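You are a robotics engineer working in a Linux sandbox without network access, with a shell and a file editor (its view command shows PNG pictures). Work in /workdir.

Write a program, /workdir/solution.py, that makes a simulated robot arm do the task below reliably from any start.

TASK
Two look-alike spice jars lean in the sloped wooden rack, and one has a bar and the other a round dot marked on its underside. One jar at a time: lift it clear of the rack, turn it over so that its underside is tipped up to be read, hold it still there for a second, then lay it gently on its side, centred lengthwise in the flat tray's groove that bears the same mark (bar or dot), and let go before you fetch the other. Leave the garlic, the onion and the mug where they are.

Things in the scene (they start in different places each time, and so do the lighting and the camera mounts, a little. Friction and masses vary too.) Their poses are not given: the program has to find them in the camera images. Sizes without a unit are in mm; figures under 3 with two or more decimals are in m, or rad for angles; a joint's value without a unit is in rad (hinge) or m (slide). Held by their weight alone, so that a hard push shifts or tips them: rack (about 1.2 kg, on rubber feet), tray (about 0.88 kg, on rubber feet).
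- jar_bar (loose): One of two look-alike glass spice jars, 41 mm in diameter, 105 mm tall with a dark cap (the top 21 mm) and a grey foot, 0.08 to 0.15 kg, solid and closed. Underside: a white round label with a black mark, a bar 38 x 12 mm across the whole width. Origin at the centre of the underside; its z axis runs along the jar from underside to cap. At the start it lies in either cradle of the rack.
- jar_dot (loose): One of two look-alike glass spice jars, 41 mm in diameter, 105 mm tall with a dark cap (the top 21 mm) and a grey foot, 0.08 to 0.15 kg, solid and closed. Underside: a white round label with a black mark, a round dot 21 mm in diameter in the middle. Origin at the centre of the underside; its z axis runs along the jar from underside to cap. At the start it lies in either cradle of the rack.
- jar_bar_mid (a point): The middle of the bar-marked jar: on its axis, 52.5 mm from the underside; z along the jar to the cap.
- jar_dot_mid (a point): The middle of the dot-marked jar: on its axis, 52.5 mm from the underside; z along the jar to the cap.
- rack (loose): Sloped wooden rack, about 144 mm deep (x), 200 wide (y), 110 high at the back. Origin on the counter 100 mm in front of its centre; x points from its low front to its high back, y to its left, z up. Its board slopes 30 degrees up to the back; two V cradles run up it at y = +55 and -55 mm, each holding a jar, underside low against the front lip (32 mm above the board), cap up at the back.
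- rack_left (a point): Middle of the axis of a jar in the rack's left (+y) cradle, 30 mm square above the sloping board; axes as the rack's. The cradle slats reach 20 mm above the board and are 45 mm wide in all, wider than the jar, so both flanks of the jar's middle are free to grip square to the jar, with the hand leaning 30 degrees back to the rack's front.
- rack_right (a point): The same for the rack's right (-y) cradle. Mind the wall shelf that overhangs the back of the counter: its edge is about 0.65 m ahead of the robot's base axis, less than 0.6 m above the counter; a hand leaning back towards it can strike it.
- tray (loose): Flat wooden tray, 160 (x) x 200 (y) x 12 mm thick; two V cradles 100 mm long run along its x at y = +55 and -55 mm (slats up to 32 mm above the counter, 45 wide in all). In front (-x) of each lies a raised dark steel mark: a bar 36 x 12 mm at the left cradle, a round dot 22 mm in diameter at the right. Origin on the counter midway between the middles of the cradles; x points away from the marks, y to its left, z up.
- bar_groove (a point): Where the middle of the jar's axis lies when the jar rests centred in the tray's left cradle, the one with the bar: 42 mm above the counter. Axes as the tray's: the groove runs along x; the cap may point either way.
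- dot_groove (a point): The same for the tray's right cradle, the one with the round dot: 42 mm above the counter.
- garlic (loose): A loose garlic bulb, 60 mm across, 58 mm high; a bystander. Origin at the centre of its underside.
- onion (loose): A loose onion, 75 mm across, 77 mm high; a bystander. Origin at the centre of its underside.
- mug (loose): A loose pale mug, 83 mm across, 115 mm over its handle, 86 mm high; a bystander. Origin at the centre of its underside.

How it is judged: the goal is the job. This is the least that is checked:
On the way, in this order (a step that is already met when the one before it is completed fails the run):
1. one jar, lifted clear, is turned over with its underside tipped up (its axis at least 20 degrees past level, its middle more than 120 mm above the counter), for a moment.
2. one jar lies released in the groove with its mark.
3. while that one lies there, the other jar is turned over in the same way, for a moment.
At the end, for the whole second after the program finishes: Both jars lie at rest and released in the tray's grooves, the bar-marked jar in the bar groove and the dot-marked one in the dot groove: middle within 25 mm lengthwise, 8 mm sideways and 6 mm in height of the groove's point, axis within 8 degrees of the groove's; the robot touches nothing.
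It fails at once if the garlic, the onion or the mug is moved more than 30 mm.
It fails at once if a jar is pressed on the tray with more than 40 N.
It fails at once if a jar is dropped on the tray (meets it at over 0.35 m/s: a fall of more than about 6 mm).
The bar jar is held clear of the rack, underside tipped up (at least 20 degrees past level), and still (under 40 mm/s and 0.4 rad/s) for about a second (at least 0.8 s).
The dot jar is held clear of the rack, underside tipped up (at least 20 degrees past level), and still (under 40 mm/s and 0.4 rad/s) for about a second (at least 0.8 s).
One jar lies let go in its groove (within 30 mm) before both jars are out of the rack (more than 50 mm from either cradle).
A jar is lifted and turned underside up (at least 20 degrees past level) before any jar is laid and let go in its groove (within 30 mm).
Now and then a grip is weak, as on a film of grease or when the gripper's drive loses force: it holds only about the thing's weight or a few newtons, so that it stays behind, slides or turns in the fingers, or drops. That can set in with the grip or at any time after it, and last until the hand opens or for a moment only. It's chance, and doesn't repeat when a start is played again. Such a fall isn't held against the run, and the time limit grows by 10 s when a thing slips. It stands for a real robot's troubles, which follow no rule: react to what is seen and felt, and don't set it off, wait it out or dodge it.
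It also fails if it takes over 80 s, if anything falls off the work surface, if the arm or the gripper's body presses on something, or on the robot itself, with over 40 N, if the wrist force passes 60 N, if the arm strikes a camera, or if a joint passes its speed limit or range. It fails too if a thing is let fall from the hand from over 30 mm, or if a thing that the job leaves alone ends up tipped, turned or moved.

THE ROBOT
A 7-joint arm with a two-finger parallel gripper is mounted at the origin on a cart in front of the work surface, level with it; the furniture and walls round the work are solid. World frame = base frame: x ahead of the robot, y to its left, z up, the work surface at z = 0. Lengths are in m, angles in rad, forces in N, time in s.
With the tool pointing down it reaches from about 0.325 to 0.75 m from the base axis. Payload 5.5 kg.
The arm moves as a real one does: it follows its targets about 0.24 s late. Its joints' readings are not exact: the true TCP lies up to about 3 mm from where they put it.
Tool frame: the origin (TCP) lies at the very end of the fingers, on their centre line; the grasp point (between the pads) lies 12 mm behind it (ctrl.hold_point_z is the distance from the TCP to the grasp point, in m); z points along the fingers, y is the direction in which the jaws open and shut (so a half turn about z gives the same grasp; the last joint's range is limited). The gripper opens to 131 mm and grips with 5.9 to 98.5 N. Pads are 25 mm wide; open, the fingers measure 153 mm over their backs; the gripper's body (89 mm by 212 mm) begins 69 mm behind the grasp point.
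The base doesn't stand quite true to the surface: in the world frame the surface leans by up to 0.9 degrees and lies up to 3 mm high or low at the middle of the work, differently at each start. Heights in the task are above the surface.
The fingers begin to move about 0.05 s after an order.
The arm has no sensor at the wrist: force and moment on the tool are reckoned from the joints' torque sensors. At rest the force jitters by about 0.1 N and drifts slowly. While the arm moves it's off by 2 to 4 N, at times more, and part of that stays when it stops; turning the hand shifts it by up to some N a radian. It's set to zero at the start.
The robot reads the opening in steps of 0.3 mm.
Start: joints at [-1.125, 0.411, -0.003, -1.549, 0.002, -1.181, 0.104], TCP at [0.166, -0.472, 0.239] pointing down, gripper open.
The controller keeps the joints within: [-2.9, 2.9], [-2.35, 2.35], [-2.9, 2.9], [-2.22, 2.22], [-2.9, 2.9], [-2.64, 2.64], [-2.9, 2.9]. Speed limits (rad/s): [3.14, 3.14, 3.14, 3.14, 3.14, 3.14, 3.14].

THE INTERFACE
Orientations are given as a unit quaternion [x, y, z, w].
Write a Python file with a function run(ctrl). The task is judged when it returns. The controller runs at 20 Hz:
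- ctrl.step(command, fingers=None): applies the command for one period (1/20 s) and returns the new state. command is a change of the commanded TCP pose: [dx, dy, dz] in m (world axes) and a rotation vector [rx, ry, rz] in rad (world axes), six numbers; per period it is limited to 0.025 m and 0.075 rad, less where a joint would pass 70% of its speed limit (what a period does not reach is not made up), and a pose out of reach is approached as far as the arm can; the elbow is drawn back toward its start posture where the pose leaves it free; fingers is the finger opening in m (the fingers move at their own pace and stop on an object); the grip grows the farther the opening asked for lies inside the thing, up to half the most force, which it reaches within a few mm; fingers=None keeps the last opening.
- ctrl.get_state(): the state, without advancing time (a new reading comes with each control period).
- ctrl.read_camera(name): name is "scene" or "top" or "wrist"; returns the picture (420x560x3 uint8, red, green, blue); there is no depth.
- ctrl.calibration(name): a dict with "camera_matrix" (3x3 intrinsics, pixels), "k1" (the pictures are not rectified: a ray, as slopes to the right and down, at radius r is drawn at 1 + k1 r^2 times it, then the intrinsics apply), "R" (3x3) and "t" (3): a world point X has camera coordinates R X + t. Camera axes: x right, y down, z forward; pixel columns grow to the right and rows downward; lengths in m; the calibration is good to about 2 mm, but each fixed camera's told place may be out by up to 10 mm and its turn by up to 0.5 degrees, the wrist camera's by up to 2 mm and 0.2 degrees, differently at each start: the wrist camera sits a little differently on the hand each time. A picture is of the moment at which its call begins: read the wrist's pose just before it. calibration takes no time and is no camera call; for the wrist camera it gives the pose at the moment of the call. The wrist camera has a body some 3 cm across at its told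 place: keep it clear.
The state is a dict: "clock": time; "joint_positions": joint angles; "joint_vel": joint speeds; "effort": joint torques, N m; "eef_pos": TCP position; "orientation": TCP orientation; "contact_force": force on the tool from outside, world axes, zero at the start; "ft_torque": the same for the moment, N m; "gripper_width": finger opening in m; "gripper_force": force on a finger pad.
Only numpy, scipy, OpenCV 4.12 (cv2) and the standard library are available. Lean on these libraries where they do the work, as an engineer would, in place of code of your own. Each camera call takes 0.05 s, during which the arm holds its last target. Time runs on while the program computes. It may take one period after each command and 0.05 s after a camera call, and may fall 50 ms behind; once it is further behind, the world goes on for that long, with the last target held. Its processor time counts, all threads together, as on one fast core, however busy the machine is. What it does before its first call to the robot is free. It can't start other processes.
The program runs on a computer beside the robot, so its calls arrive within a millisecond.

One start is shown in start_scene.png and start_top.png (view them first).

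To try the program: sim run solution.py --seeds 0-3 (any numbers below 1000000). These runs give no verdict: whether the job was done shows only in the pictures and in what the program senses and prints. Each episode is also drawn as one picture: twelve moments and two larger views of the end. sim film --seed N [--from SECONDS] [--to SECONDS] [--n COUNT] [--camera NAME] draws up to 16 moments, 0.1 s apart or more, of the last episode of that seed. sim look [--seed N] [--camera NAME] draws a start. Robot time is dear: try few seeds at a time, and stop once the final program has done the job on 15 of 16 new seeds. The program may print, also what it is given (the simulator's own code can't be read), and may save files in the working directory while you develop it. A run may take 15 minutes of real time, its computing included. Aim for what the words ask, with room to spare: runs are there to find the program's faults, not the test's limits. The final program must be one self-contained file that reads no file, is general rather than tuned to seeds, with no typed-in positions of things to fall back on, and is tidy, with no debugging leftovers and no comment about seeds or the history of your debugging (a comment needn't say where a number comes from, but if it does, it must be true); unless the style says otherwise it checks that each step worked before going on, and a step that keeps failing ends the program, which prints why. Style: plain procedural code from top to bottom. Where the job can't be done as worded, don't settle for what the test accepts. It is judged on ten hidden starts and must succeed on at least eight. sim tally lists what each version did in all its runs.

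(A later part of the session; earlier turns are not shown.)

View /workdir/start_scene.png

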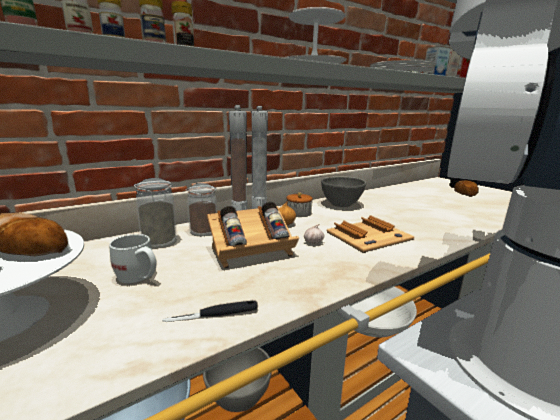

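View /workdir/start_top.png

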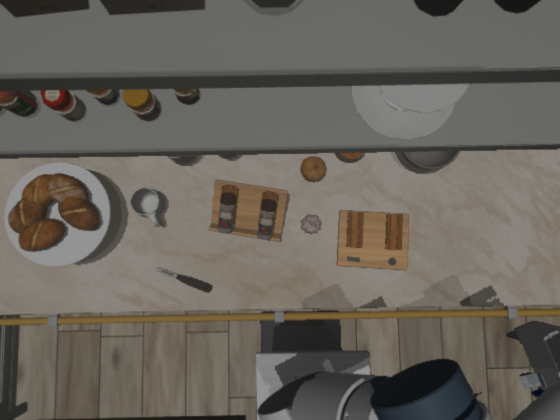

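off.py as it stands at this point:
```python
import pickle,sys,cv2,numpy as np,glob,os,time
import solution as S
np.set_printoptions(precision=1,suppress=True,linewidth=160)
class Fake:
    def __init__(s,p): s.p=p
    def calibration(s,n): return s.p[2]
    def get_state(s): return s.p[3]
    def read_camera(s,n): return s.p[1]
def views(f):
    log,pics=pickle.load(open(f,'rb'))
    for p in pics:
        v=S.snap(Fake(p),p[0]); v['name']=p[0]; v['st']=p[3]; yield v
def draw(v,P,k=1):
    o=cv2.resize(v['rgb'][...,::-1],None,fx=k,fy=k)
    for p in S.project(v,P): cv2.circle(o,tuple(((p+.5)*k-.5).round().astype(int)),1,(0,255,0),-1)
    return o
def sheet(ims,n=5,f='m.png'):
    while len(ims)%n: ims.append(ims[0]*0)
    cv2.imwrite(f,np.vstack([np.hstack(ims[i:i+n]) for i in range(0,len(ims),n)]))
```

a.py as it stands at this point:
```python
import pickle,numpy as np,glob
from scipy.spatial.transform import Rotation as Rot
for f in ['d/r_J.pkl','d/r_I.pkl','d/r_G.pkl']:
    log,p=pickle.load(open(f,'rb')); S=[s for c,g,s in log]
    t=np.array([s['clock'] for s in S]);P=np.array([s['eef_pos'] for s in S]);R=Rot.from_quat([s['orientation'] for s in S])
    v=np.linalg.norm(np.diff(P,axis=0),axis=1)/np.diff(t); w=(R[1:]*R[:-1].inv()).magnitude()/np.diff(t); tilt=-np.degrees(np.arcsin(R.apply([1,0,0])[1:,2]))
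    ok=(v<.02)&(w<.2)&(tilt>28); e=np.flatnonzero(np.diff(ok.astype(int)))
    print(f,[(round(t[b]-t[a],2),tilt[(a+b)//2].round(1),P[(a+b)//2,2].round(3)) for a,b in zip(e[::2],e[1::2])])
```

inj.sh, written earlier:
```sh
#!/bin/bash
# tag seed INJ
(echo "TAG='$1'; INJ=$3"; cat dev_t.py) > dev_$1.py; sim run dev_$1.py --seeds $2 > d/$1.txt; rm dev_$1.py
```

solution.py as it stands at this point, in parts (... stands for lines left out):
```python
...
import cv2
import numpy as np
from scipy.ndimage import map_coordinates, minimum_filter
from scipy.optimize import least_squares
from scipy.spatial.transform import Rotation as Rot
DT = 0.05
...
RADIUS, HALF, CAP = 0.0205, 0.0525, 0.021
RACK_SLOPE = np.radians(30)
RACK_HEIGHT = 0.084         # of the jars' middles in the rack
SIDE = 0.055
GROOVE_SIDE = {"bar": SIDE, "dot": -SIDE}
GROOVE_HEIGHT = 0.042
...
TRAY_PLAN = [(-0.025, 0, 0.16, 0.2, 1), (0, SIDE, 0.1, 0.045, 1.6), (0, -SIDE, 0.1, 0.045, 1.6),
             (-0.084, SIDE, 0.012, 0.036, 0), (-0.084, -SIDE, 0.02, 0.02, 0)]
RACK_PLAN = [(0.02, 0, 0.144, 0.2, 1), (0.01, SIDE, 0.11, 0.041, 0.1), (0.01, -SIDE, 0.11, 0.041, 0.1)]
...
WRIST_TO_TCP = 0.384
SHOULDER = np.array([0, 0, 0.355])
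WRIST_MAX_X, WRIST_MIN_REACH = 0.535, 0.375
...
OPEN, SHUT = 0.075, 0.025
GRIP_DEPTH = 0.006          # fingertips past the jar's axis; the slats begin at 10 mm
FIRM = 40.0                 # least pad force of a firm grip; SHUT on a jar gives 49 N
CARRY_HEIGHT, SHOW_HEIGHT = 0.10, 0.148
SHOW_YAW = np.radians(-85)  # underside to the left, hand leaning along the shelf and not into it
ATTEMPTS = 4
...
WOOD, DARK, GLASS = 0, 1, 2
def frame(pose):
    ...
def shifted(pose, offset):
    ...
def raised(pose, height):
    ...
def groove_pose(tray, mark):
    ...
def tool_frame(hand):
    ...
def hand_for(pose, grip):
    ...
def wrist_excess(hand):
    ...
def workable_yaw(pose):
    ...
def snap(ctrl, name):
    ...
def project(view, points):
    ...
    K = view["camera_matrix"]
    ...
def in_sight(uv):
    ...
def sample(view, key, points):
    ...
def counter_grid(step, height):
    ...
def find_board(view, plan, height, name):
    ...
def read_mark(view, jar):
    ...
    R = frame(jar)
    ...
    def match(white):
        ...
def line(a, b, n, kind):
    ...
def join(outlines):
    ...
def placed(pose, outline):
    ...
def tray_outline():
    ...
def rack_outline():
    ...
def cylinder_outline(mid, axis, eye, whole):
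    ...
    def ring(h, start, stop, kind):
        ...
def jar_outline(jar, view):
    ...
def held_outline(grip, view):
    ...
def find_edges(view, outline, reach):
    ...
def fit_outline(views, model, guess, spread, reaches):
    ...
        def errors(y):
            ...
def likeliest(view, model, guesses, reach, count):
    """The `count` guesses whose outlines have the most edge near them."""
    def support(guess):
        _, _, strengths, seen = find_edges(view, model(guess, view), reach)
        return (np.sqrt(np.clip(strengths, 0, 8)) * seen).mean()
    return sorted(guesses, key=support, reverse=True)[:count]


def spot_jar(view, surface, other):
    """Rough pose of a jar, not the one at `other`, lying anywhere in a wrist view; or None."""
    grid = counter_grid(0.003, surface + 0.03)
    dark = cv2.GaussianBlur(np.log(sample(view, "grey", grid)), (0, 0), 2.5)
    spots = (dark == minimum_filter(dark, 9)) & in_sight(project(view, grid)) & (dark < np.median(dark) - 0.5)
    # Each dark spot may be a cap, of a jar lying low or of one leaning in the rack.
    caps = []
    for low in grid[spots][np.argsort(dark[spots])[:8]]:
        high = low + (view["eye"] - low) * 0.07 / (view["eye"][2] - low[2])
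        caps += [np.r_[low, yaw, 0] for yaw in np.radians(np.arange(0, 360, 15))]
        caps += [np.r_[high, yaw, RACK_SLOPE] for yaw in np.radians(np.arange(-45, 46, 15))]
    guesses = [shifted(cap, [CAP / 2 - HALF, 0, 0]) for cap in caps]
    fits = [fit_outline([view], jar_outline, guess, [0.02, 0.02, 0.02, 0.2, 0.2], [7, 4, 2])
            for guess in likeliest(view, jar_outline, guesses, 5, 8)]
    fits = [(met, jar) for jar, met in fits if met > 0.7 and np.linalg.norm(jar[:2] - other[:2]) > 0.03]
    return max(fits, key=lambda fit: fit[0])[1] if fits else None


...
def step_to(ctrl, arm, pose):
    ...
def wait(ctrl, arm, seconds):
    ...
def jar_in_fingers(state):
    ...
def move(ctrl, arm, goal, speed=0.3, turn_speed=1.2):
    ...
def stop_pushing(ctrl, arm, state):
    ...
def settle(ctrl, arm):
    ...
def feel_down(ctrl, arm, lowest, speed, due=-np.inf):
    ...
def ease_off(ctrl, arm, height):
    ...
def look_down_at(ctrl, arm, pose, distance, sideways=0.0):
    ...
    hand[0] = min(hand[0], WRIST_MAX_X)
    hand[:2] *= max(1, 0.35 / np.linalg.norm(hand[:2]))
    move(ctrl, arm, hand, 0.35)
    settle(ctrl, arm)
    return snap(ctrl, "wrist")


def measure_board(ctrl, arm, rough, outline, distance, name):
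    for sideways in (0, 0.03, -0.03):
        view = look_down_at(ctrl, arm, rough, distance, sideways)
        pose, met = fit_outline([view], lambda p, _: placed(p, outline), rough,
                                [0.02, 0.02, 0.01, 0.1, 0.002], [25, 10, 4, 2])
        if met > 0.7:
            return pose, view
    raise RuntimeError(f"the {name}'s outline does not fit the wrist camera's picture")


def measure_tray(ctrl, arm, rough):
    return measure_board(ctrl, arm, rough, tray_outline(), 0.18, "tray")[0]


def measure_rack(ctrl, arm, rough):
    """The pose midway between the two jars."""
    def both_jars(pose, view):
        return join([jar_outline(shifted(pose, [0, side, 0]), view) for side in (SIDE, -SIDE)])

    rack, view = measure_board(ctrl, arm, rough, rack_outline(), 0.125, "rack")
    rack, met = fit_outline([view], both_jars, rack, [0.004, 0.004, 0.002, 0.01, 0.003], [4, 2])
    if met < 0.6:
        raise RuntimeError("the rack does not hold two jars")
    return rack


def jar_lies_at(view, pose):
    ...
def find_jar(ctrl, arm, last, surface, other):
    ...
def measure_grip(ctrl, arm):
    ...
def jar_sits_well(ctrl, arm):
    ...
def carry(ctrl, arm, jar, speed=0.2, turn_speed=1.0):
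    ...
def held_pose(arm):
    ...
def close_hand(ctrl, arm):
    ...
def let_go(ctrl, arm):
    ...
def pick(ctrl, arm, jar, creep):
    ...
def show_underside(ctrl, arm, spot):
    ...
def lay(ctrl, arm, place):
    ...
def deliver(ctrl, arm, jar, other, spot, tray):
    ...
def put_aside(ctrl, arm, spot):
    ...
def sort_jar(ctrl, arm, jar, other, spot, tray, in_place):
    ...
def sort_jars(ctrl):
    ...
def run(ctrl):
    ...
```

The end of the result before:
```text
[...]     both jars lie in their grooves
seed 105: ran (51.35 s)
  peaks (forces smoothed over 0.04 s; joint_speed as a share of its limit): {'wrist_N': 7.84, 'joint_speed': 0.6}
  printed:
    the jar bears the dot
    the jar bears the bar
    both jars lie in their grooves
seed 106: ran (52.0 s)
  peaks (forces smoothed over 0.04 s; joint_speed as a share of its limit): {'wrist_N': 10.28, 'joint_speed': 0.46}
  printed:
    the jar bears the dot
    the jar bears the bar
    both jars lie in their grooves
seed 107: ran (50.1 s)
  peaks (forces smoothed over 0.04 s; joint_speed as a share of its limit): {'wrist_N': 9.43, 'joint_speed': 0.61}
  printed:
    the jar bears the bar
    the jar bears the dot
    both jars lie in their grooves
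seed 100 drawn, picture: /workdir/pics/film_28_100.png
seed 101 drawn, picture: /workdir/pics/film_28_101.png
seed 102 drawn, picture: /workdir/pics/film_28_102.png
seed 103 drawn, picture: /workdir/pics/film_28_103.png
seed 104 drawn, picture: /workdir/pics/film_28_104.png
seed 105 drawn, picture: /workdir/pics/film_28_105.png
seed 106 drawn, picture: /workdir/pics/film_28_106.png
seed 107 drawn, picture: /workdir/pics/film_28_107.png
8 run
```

```bash
cd /workdir; sim run solution.py --seeds 108-115 | grep -v drawn; sim tally | tail -3; sim film --seed 100 --from 49.6 --n 1 --camera scene; python3 -c "
import cv2,glob,numpy as np
ims=[]
for s in range(100,116):
    f=sorted(glob.glob(f'pics/film_*_{s}.png'))[-1]; a=cv2.imread(f)[675:1000,40:560].copy(); cv2.putText(a,str(s),(5,20),0,.7,(0,0,255),2); ims.append(cv2.resize(a,None,fx=.9,fy=.9))
cv2.imwrite('m.png',np.vstack([np.hstack(ims[i:i+4]) for i in range(0,16,4)]))
print([ (f,cv2.imread(f).shape) for f in glob.glob('pics/part_*_100.png')])"
```

View /workdir/m.png

```text
seed 108: ran (50.45 s)
  peaks (forces smoothed over 0.04 s; joint_speed as a share of its limit): {'wrist_N': 9.75, 'joint_speed': 0.6}
  printed:
    the jar bears the bar
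    the jar bears the dot
    both jars lie in their grooves
seed 109: ran (52.4 s)
  peaks (forces smoothed over 0.04 s; joint_speed as a share of its limit): {'wrist_N': 11.26, 'joint_speed': 0.47}
  printed:
    the jar bears the bar
    the jar bears the dot
    both jars lie in their grooves
seed 110: ran (6.7 s)
  peaks (forces smoothed over 0.04 s; joint_speed as a share of its limit): {'wrist_N': 1.87, 'joint_speed': 0.18}
  printed:
    stopped: the rack's outline does not fit the wrist camera's picture
seed 111: ran (52.4 s)
  peaks (forces smoothed over 0.04 s; joint_speed as a share of its limit): {'wrist_N': 13.55, 'joint_speed': 0.61}
  printed:
    the jar bears the dot
    the grip is slack
    the grip is slack
    the jar bears the bar
    the grip is slack
    the grip is slack
    the grip is slack
    both jars lie in their grooves
seed 112: ran (49.95 s)
  peaks (forces smoothed over 0.04 s; joint_speed as a share of its limit): {'wrist_N': 9.13, 'joint_speed': 0.56}
  printed:
    the jar bears the bar
    no firm hold (40.6 mm, 5 N): gripping again
    the jar bears the dot
    both jars lie in their grooves
seed 113: ran (49.75 s)
  peaks (forces smoothed over 0.04 s; joint_speed as a share of its limit): {'wrist_N': 7.39, 'joint_speed': 0.59}
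  printed:
    the jar bears the dot
    the jar bears the bar
    both jars lie in their grooves
seed 114: ran (53.0 s)
  peaks (forces smoothed over 0.04 s; joint_speed as a share of its limit): {'wrist_N': 6.2, 'joint_speed': 0.44}
  printed:
    the jar bears the dot
    no firm hold (40.6 mm, 4 N): gripping again
    the jar bears the bar
    both jars lie in their grooves
seed 115: ran (53.05 s)
  peaks (forces smoothed over 0.04 s; joint_speed as a share of its limit): {'wrist_N': 7.63, 'joint_speed': 0.53}
  printed:
    the jar bears the dot
    no firm hold (40.6 mm, 12 N): gripping again
    the jar bears the bar
    both jars lie in their grooves
8 run
version 13, dev_H.py: 1 runs, on seeds 37; peak wrist force 23 N, highest fall 0 mm, largest shift of a thing to be left alone 0 mm
version 14, dev_J.py: 1 runs, on seeds 37; peak wrist force 7 N, highest fall 0 mm, largest shift of a thing to be left alone 0 mm
version 15, solution.py as it stands: 16 runs, on seeds 100-115; peak wrist force 14 N, highest fall 0 mm, largest shift of a thing to be left alone 1 mm
picture: /workdir/pics/part_4_100.png
[('pics/part_4_100.png', (450, 1200, 3))]
```

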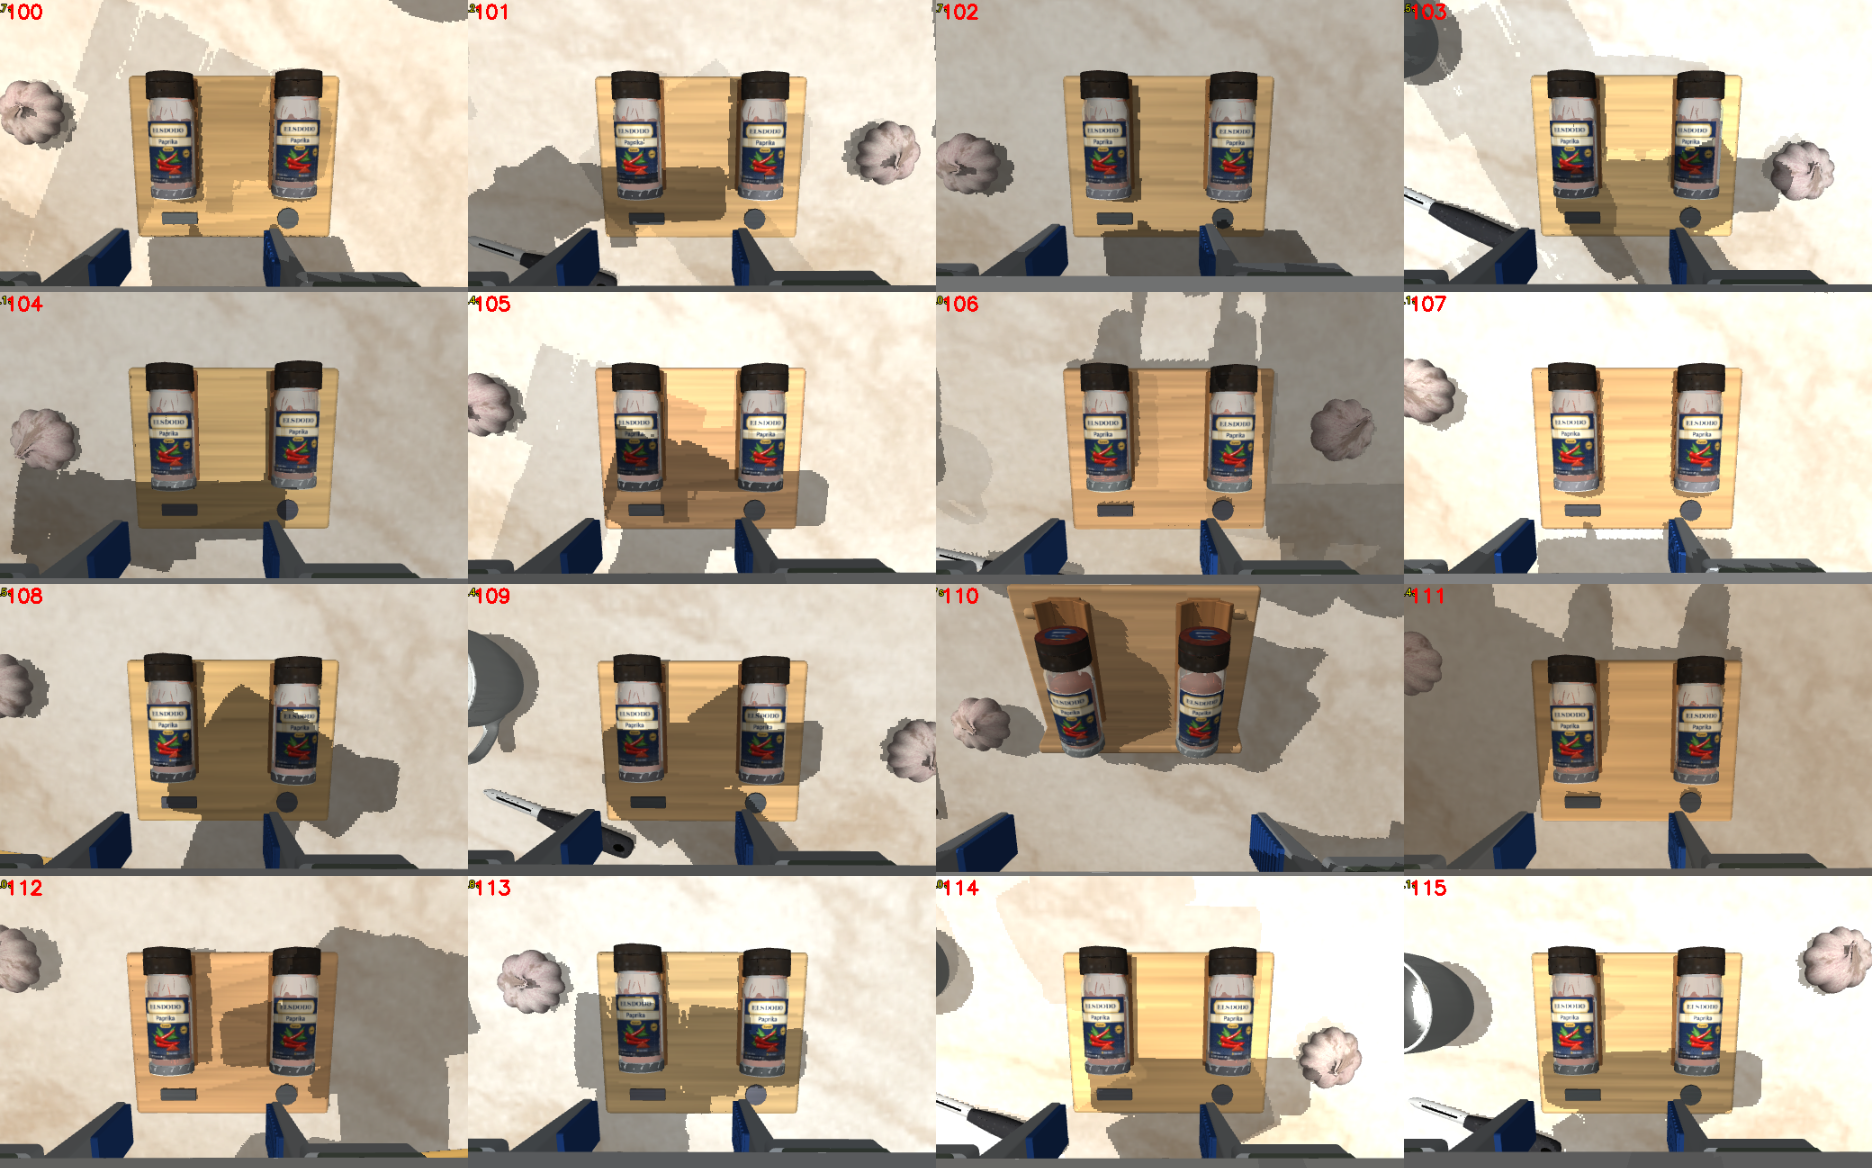

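```bash
cd /workdir; ./inj.sh K 110 "[]"; head -5 d/K.txt; cat > a.py <<'E'
from off import *
f='d/r_K.pkl'; V=list(views(f)); P=pickle.load(open(f,'rb'))[1]
t=S.find_board(V[0],S.RACK_PLAN,S.RACK_HEIGHT,'')+[0,0,0,0,S.RACK_SLOPE]; o=S.rack_outline(); ims=[]
for v,p in list(zip(V,P))[1:4]:
    v['rgb']=p[1]
    q,m=S.fit_outline([v],lambda p,_:S.placed(p,o),t,[0.02, 0.02, 0.01, 0.1, 0.002], [25, 10, 4, 2]); print(t*1e3,q*1e3,m)
    ims+=[draw(v,S.placed(t,o)[0]),draw(v,S.placed(q,o)[0])]
sheet(ims[0::2]+ims[1::2],3)
E
python3 a.py
```

View /workdir/m.png

```text
seed 110: ran (6.7 s)
  peaks (forces smoothed over 0.04 s; joint_speed as a share of its limit): {'wrist_N': 1.87, 'joint_speed': 0.18}
  printed:
    stopped: the rack's outline does not fit the wrist camera's picture
    d/r_K.pkl
[ 504.  -164.    84.     0.   523.6] [ 517.3 -167.5   76.6   -3.4  523.9] 0.5660377358490566
[ 504.  -164.    84.     0.   523.6] [ 517.1 -167.6   76.6   -6.1  523.8] 0.5566037735849056
[ 504.  -164.    84.     0.   523.6] [ 517.5 -167.3   76.6   -0.5  523.9] 0.5566037735849056
```

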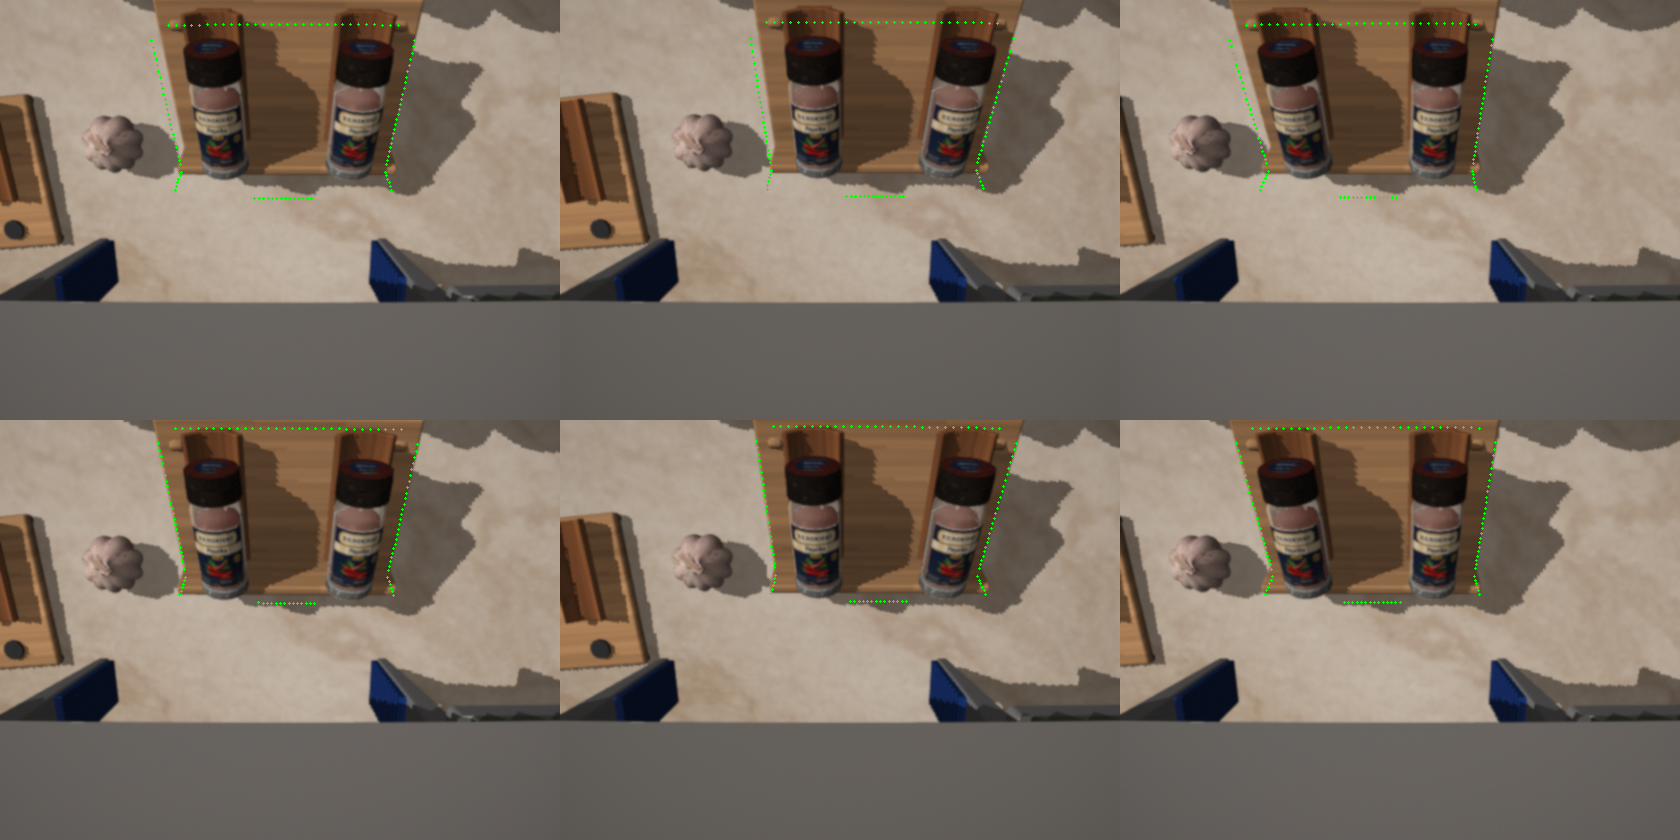

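```bash
cd /workdir; cp solution.py d/v15.py; python3 - <<'E'
s=open('solution.py').read()
a=s.index("def measure_board(");b=s.index("def measure_rack(")
s=s[:a]+'''def measure_board(ctrl, arm, pose, outline, ahead, distance, name):
    """Refine a board's rough pose from a wrist view aimed `ahead` of its origin; gives the view too."""
    for sideways in (0, 0.03, -0.03):
        view = look_down_at(ctrl, arm, shifted(pose, [ahead, 0, 0]), distance, sideways)
        pose, met = fit_board(view, outline, pose)
        if met > 0.7:
            return pose, view
    raise RuntimeError(f"the {name}'s outline does not fit the wrist camera's picture")


def measure_tray(ctrl, arm, rough):
    return measure_board(ctrl, arm, rough, tray_outline(), 0, 0.18, "tray")[0]


'''+s[b:]
s=s.replace('rack_outline(), 0.125, "rack")','rack_outline(), 0.03, 0.11, "rack")')
s=s.replace('''def spot_jar(''','''def fit_board(view, outline, rough):
    """Fit the rack's or the tray's outline, starting from a pose that may be some centimetres out."""
    def model(pose, _):
        return placed(pose, outline)

    offsets = np.arange(-0.036, 0.037, 0.012)
    guesses = [rough + [dx, dy, 0, 0, 0] for dx in offsets for dy in offsets]
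    guess, = likeliest(view, model, guesses, 10, 1)
    return fit_outline([view], model, guess, [0.02, 0.02, 0.01, 0.1, 0.002], [20, 10, 4, 2])


def spot_jar(''')
open('solution.py','w').write(s)
E
cat > a.py <<'E'
from off import *
rng=np.random.default_rng(0); t0=time.time(); n=0
for f in sorted(glob.glob('d/r_[A-K].pkl'))+sorted(glob.glob('d/r_187*')):
    V=[v for v,_ in zip(views(f),range(3))]
    R=S.find_board(V[0],S.RACK_PLAN,S.RACK_HEIGHT,'')+[0,0,0,0,S.RACK_SLOPE]; T=S.raised(S.find_board(V[0],S.TRAY_PLAN,.015,''),-.015)
    vr,vt=(V[1],V[2]) if R[1]<T[1] else (V[2],V[1])
    for nm,v,r,o in [('rack',vr,R,S.rack_outline()),('tray',vt,T,S.tray_outline())][:1 if 'K' in f else 2]:
        p,m=S.fit_board(v,o,r); E=[];M=[]
        for i in range(25):
            q,mm=S.fit_board(v,o,r*[0,0,1,0,1]+p*[1,1,0,1,0]+rng.uniform(-1,1,5)*[.035,.035,0,.07,0]); E.append(abs(q-p)); M.append(mm); n+=1
        print(f[2:8],nm,'rough err',(r-p)[:4]*1e3,'met %.2f'%m,'worst',np.max(E,0)[:4]*1e3,'%.2f'%min(M))
print((time.time()-t0)/n)
E
python3 a.py
```

```text
r_A.pk rack rough err [-13.7  -5.3   5.9 -33.6] met 0.98 worst [0. 0. 0. 0.] 0.98
r_A.pk tray rough err [-4.2 -5.   5.5  0.6] met 0.99 worst [0.  0.  0.1 0.9] 0.99
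r_B.pk rack rough err [ 3.4  8.6  4.1 14.1] met 0.99 worst [0. 0. 0. 0.] 0.99
r_B.pk tray rough err [12.4  8.1  4.3 30.3] met 0.96 worst [0.  0.  0.  0.1] 0.95
r_C.pk rack rough err [ -4.4  19.3   0.9 -27. ] met 0.87 worst [0. 0. 0. 0.] 0.87
r_C.pk tray rough err [ 1.9 18.3  2.7 -9.1] met 0.98 worst [0.  0.  0.  0.1] 0.98
r_D.pk rack rough err [-10.9   3.5   3.2  -1.2] met 1.00 worst [0.  0.  0.  0.1] 1.00
r_D.pk tray rough err [  1.8   2.5   3.9 -11.1] met 0.99 worst [0.  0.  0.  0.4] 0.98
r_E.pk rack rough err [-10.7 -11.    4.6  48.4] met 1.00 worst [0.1 0.  0.1 0.3] 1.00
r_E.pk tray rough err [-0.7 -8.1  6.9  0.4] met 1.00 worst [0.  0.  0.1 0.3] 1.00
r_F.pk rack rough err [ -5.5   2.1   6.4 -18. ] met 1.00 worst [0.  0.  0.  0.1] 1.00
r_F.pk tray rough err [ 2.3  0.7  4.3 -4.7] met 1.00 worst [0.  0.  0.  0.1] 1.00
r_G.pk rack rough err [-9.9 -0.7  2.2 42. ] met 1.00 worst [0.  0.  0.  0.1] 1.00
r_G.pk tray rough err [-4.8 -4.3  1.8 11. ] met 1.00 worst [0. 0. 0. 0.] 1.00
r_I.pk rack rough err [2.4 8.2 3.3 1.3] met 1.00 worst [0.  0.  0.  0.3] 1.00
r_I.pk tray rough err [12.9  9.9  0.7  7.2] met 0.98 worst [0.  0.  0.  0.3] 0.98
r_J.pk rack rough err [  1.2   4.1   2.  -28.5] met 1.00 worst [0. 0. 0. 0.] 1.00
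r_J.pk tray rough err [ 6.8  5.6  7.5 21.8] met 0.98 worst [0. 0. 0. 0.] 0.98
r_K.pk rack rough err [-13.3   3.5   7.4   3.4] met 0.57 worst [8.7 0.  5.  0.2] 0.57
r_1874 rack rough err [ 5.6 13.1  1.3  8.1] met 0.97 worst [0.  0.  0.  0.1] 0.97
r_1874 tray rough err [10.6 10.4 -1.   1.9] met 0.96 worst [0.  0.  0.  0.1] 0.96
r_1875 rack rough err [-2.3 -9.6 -1.3 -4.9] met 0.98 worst [0.  0.  0.  0.1] 0.98
r_1875 tray rough err [ 0.1 -7.5  3.6 17.7] met 1.00 worst [0. 0. 0. 0.] 1.00
r_1875 rack rough err [ -9.8   0.7   4.4 -60.1] met 1.00 worst [0.  0.  0.  0.1] 1.00
r_1875 tray rough err [ -0.1  -0.7   5.4 -28.5] met 0.99 worst [0.  0.  0.  0.1] 0.99
r_1876 rack rough err [-3.9 -1.7 -0.8  1.2] met 1.00 worst [0. 0. 0. 0.] 1.00
r_1876 tray rough err [ 2.7 -3.  -1.7 13.6] met 0.98 worst [0.  0.  0.  0.1] 0.98
0.08065580262078179
```

```bash
cd /workdir; sim run solution.py --seeds 110 | grep -v drawn; sim run solution.py --seeds 200-207 | grep -v drawn
```

```text
seed 110: ran (52.2 s)
  peaks (forces smoothed over 0.04 s; joint_speed as a share of its limit): {'wrist_N': 16.12, 'joint_speed': 0.45}
  printed:
    the jar bears the bar
    no firm hold (40.6 mm, 6 N): gripping again
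    the jar bears the dot
    both jars lie in their grooves
1 run
seed 200: ran (49.6 s)
  peaks (forces smoothed over 0.04 s; joint_speed as a share of its limit): {'wrist_N': 11.67, 'joint_speed': 0.59}
  printed:
    the jar bears the bar
    the jar bears the dot
    both jars lie in their grooves
seed 201: ran (50.05 s)
  peaks (forces smoothed over 0.04 s; joint_speed as a share of its limit): {'wrist_N': 9.81, 'joint_speed': 0.61}
  printed:
    the jar bears the bar
    the jar bears the dot
    both jars lie in their grooves
seed 202: ran (50.35 s)
  peaks (forces smoothed over 0.04 s; joint_speed as a share of its limit): {'wrist_N': 15.84, 'joint_speed': 0.62}
  printed:
    the jar bears the dot
    the jar bears the bar
    both jars lie in their grooves
seed 203: ran (48.6 s)
  peaks (forces smoothed over 0.04 s; joint_speed as a share of its limit): {'wrist_N': 8.72, 'joint_speed': 0.6}
  printed:
    the jar bears the bar
    the jar bears the dot
    both jars lie in their grooves
seed 204: ran (49.8 s)
  peaks (forces smoothed over 0.04 s; joint_speed as a share of its limit): {'wrist_N': 11.65, 'joint_speed': 0.59}
  printed:
    the jar bears the bar
    the jar bears the dot
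    both jars lie in their grooves
seed 205: ran (49.55 s)
  peaks (forces smoothed over 0.04 s; joint_speed as a share of its limit): {'wrist_N': 9.23, 'joint_speed': 0.6}
  printed:
    the jar bears the bar
    the jar bears the dot
    both jars lie in their grooves
seed 206: ran (50.2 s)
  peaks (forces smoothed over 0.04 s; joint_speed as a share of its limit): {'wrist_N': 10.41, 'joint_speed': 0.61}
  printed:
    the jar bears the bar
    the jar bears the dot
    both jars lie in their grooves
seed 207: ran (50.25 s)
  peaks (forces smoothed over 0.04 s; joint_speed as a share of its limit): {'wrist_N': 10.28, 'joint_speed': 0.62}
  printed:
    the jar bears the dot
    the jar bears the bar
    both jars lie in their grooves
8 run
```

```bash
cd /workdir; sim run solution.py --seeds 208-215 | grep -v drawn | tee d/last.txt; sim tally | tail -2; python3 - <<'E'
import cv2,glob,numpy as np,subprocess,re
ims=[];sc=[]
for s in range(200,216):
    f=sorted(glob.glob(f'pics/film_*_{s}.png'))[-1]; a=cv2.imread(f)[675:1000,40:560].copy(); cv2.putText(a,str(s),(5,20),0,.7,(0,0,255),2); ims.append(cv2.resize(a,None,fx=.8,fy=.8))
    o=subprocess.run(f'sim film --seed {s} --from 48 --n 1 --camera scene',shell=True,capture_output=True,text=True).stdout
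    b=cv2.imread(o.split()[-1])[190:330,220:480]; b=cv2.resize(b,None,fx=1.8,fy=1.8,interpolation=cv2.INTER_CUBIC); cv2.putText(b,str(s),(5,20),0,.7,(0,0,255),2); sc.append(b)
cv2.imwrite('m.png',np.vstack([np.hstack(ims[i:i+4]) for i in range(0,16,4)]))
cv2.imwrite('m2.png',np.vstack([np.hstack(sc[i:i+4]) for i in range(0,16,4)]))
E
```

View /workdir/m.png

View /workdir/m2.png

```text
seed 208: ran (52.15 s)
  peaks (forces smoothed over 0.04 s; joint_speed as a share of its limit): {'wrist_N': 9.99, 'joint_speed': 0.6}
  printed:
    the jar bears the dot
    no firm hold (40.6 mm, 4 N): gripping again
    the jar bears the bar
    both jars lie in their grooves
seed 209: ran (51.77 s, 0.07 s of it while the program computed)
  peaks (forces smoothed over 0.04 s; joint_speed as a share of its limit): {'wrist_N': 7.32, 'joint_speed': 0.51}
  printed:
    the jar bears the dot
    the jar bears the bar
    both jars lie in their grooves
seed 210: ran (52.45 s)
  peaks (forces smoothed over 0.04 s; joint_speed as a share of its limit): {'wrist_N': 11.19, 'joint_speed': 0.44}
  printed:
    the jar bears the dot
    no firm hold (40.6 mm, 2 N): gripping again
    the jar bears the bar
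    both jars lie in their grooves
seed 211: ran (49.45 s)
  peaks (forces smoothed over 0.04 s; joint_speed as a share of its limit): {'wrist_N': 21.92, 'joint_speed': 0.61}
  printed:
    the jar bears the dot
    the jar bears the bar
    both jars lie in their grooves
seed 212: ran (51.65 s, 0.05 s of it while the program computed)
  peaks (forces smoothed over 0.04 s; joint_speed as a share of its limit): {'wrist_N': 9.57, 'joint_speed': 0.48}
  printed:
    the jar bears the bar
    the jar bears the dot
    both jars lie in their grooves
seed 213: ran (53.4 s)
  peaks (forces smoothed over 0.04 s; joint_speed as a share of its limit): {'wrist_N': 13.51, 'joint_speed': 0.47}
  printed:
    the jar bears the bar
    no firm hold (40.3 mm, 29 N): gripping again
    the jar bears the dot
    both jars lie in their grooves
seed 214: ran (50.3 s)
  peaks (forces smoothed over 0.04 s; joint_speed as a share of its limit): {'wrist_N': 17.23, 'joint_speed': 0.62}
  printed:
    the jar bears the bar
    no firm hold (40.6 mm, 11 N): gripping again
    the jar bears the dot
    both jars lie in their grooves
seed 215: ran (50.4 s)
  peaks (forces smoothed over 0.04 s; joint_speed as a share of its limit): {'wrist_N': 10.05, 'joint_speed': 0.63}
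  printed:
    the jar bears the bar
    the jar bears the dot
    both jars lie in their grooves
8 run
version 16, dev_K.py: 1 runs, on seeds 110; peak wrist force 2 N, highest fall 0 mm, largest shift of a thing to be left alone 0 mm
version 17, solution.py as it stands: 17 runs, on seeds 110,200-215; peak wrist force 22 N, highest fall 0 mm, largest shift of a thing to be left alone 0 mm
```

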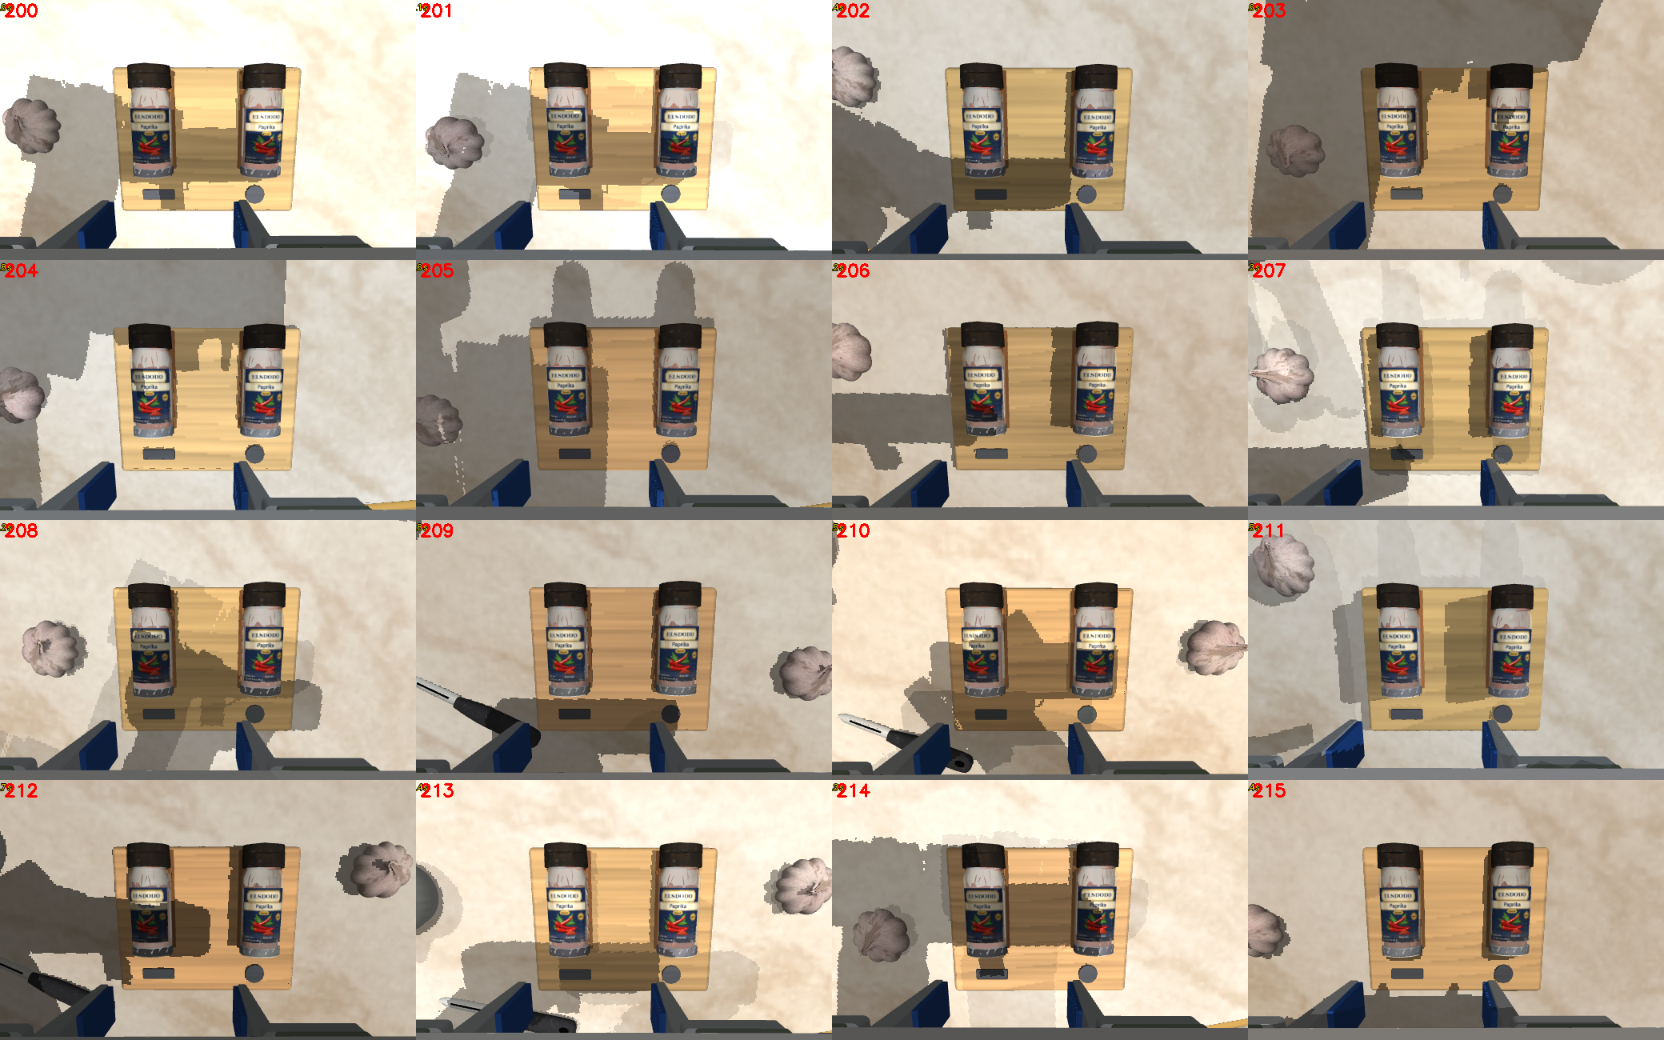

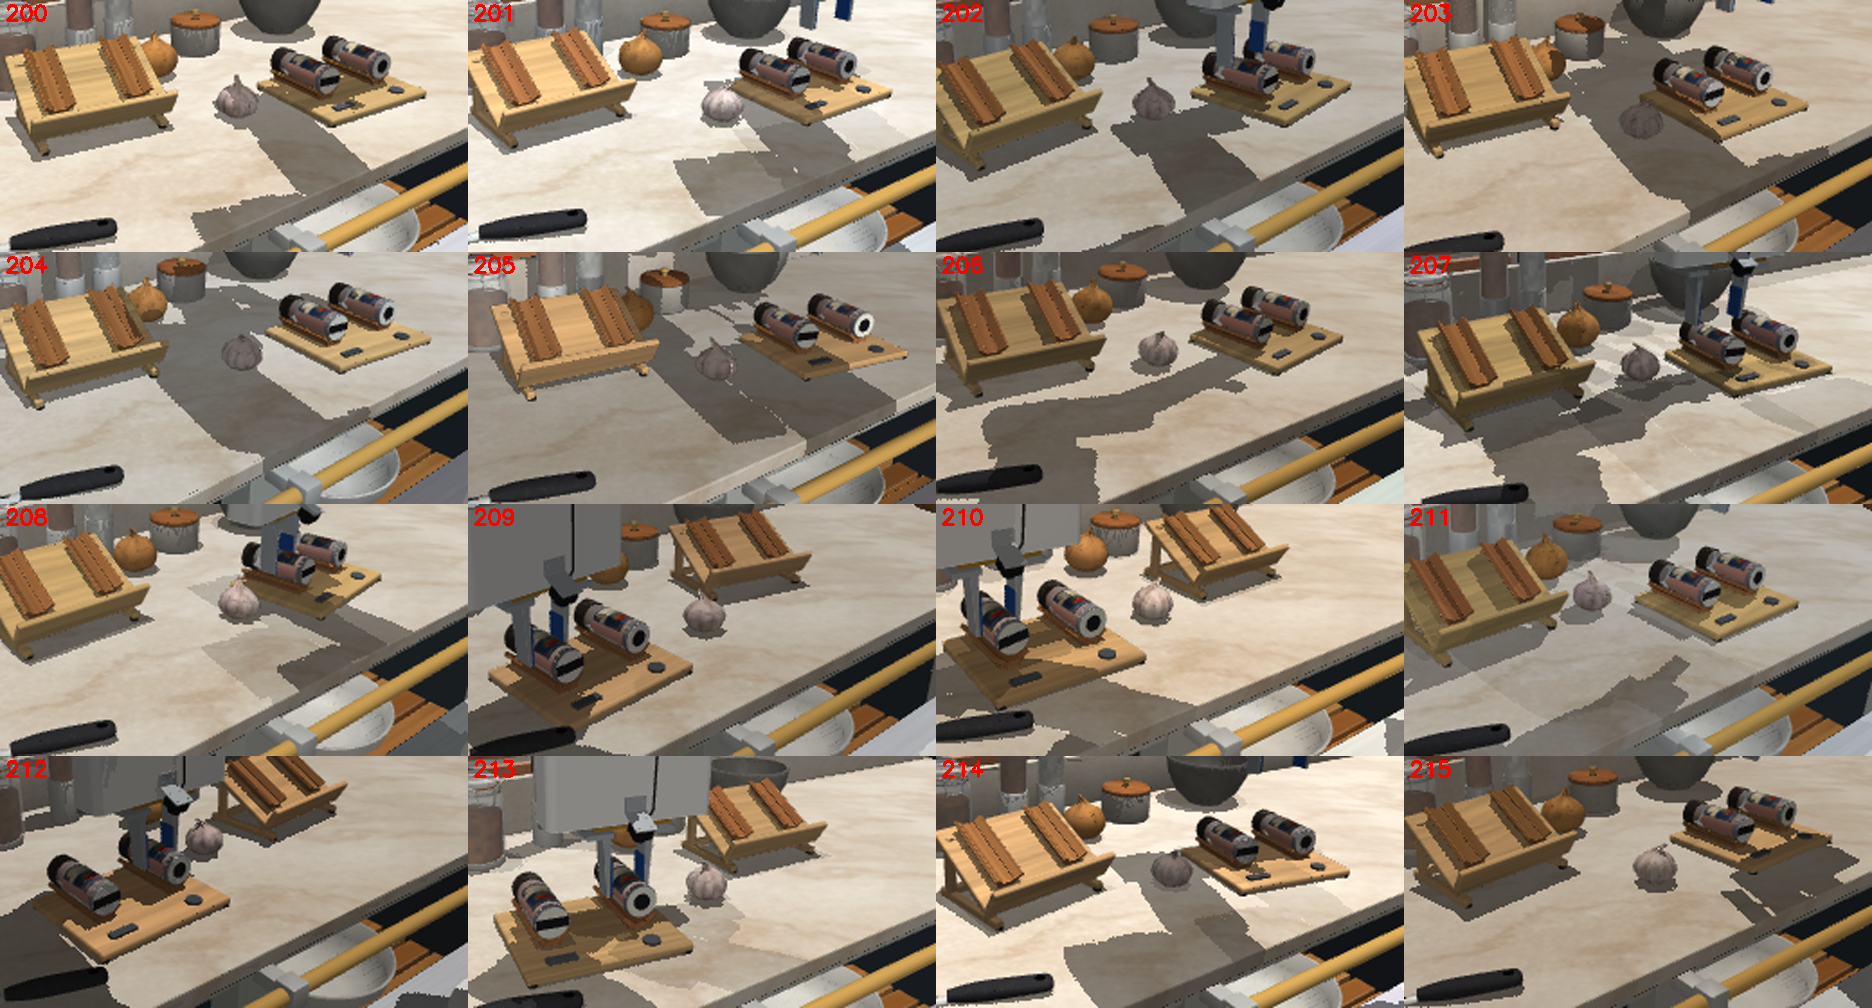

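```bash
cd /workdir; grep -n -i "seed\|open(\|pickle\|debug" solution.py; grep -n "print(" solution.py; wc -l solution.py; rm -rf a.py clr.py dev.py dev_t.py ik.py inj.sh inj.txt kin.py lib.py off.py probe?.py sheet.py m.png m2.png d __pycache__; ls; sim tally | tail -1
```

```text
469:        print("the grip is slack")
518:            print("something is in the fingers' way")
524:        print(f"no firm hold ({state['gripper_width'] * 1000:.1f} mm, {state['gripper_force']:.0f} N): gripping again")
585:        print(f"the jar bears the {jar['mark']}")
619:            print("the jar does not lie well in its groove")
622:            print("the jar is not held or placed well: setting it down for a new grip")
629:            print("the jar has slipped out of the fingers")
660:        print("the first jar has been knocked out of place")
669:        print("both jars lie in their grooves")
671:        print(f"stopped: {reason}")
671 solution.py
pics
solution.py
start_scene.png
start_top.png
version 17, solution.py as it stands: 17 runs, on seeds 110,200-215; peak wrist force 22 N, highest fall 0 mm, largest shift of a thing to be left alone 0 mm
```

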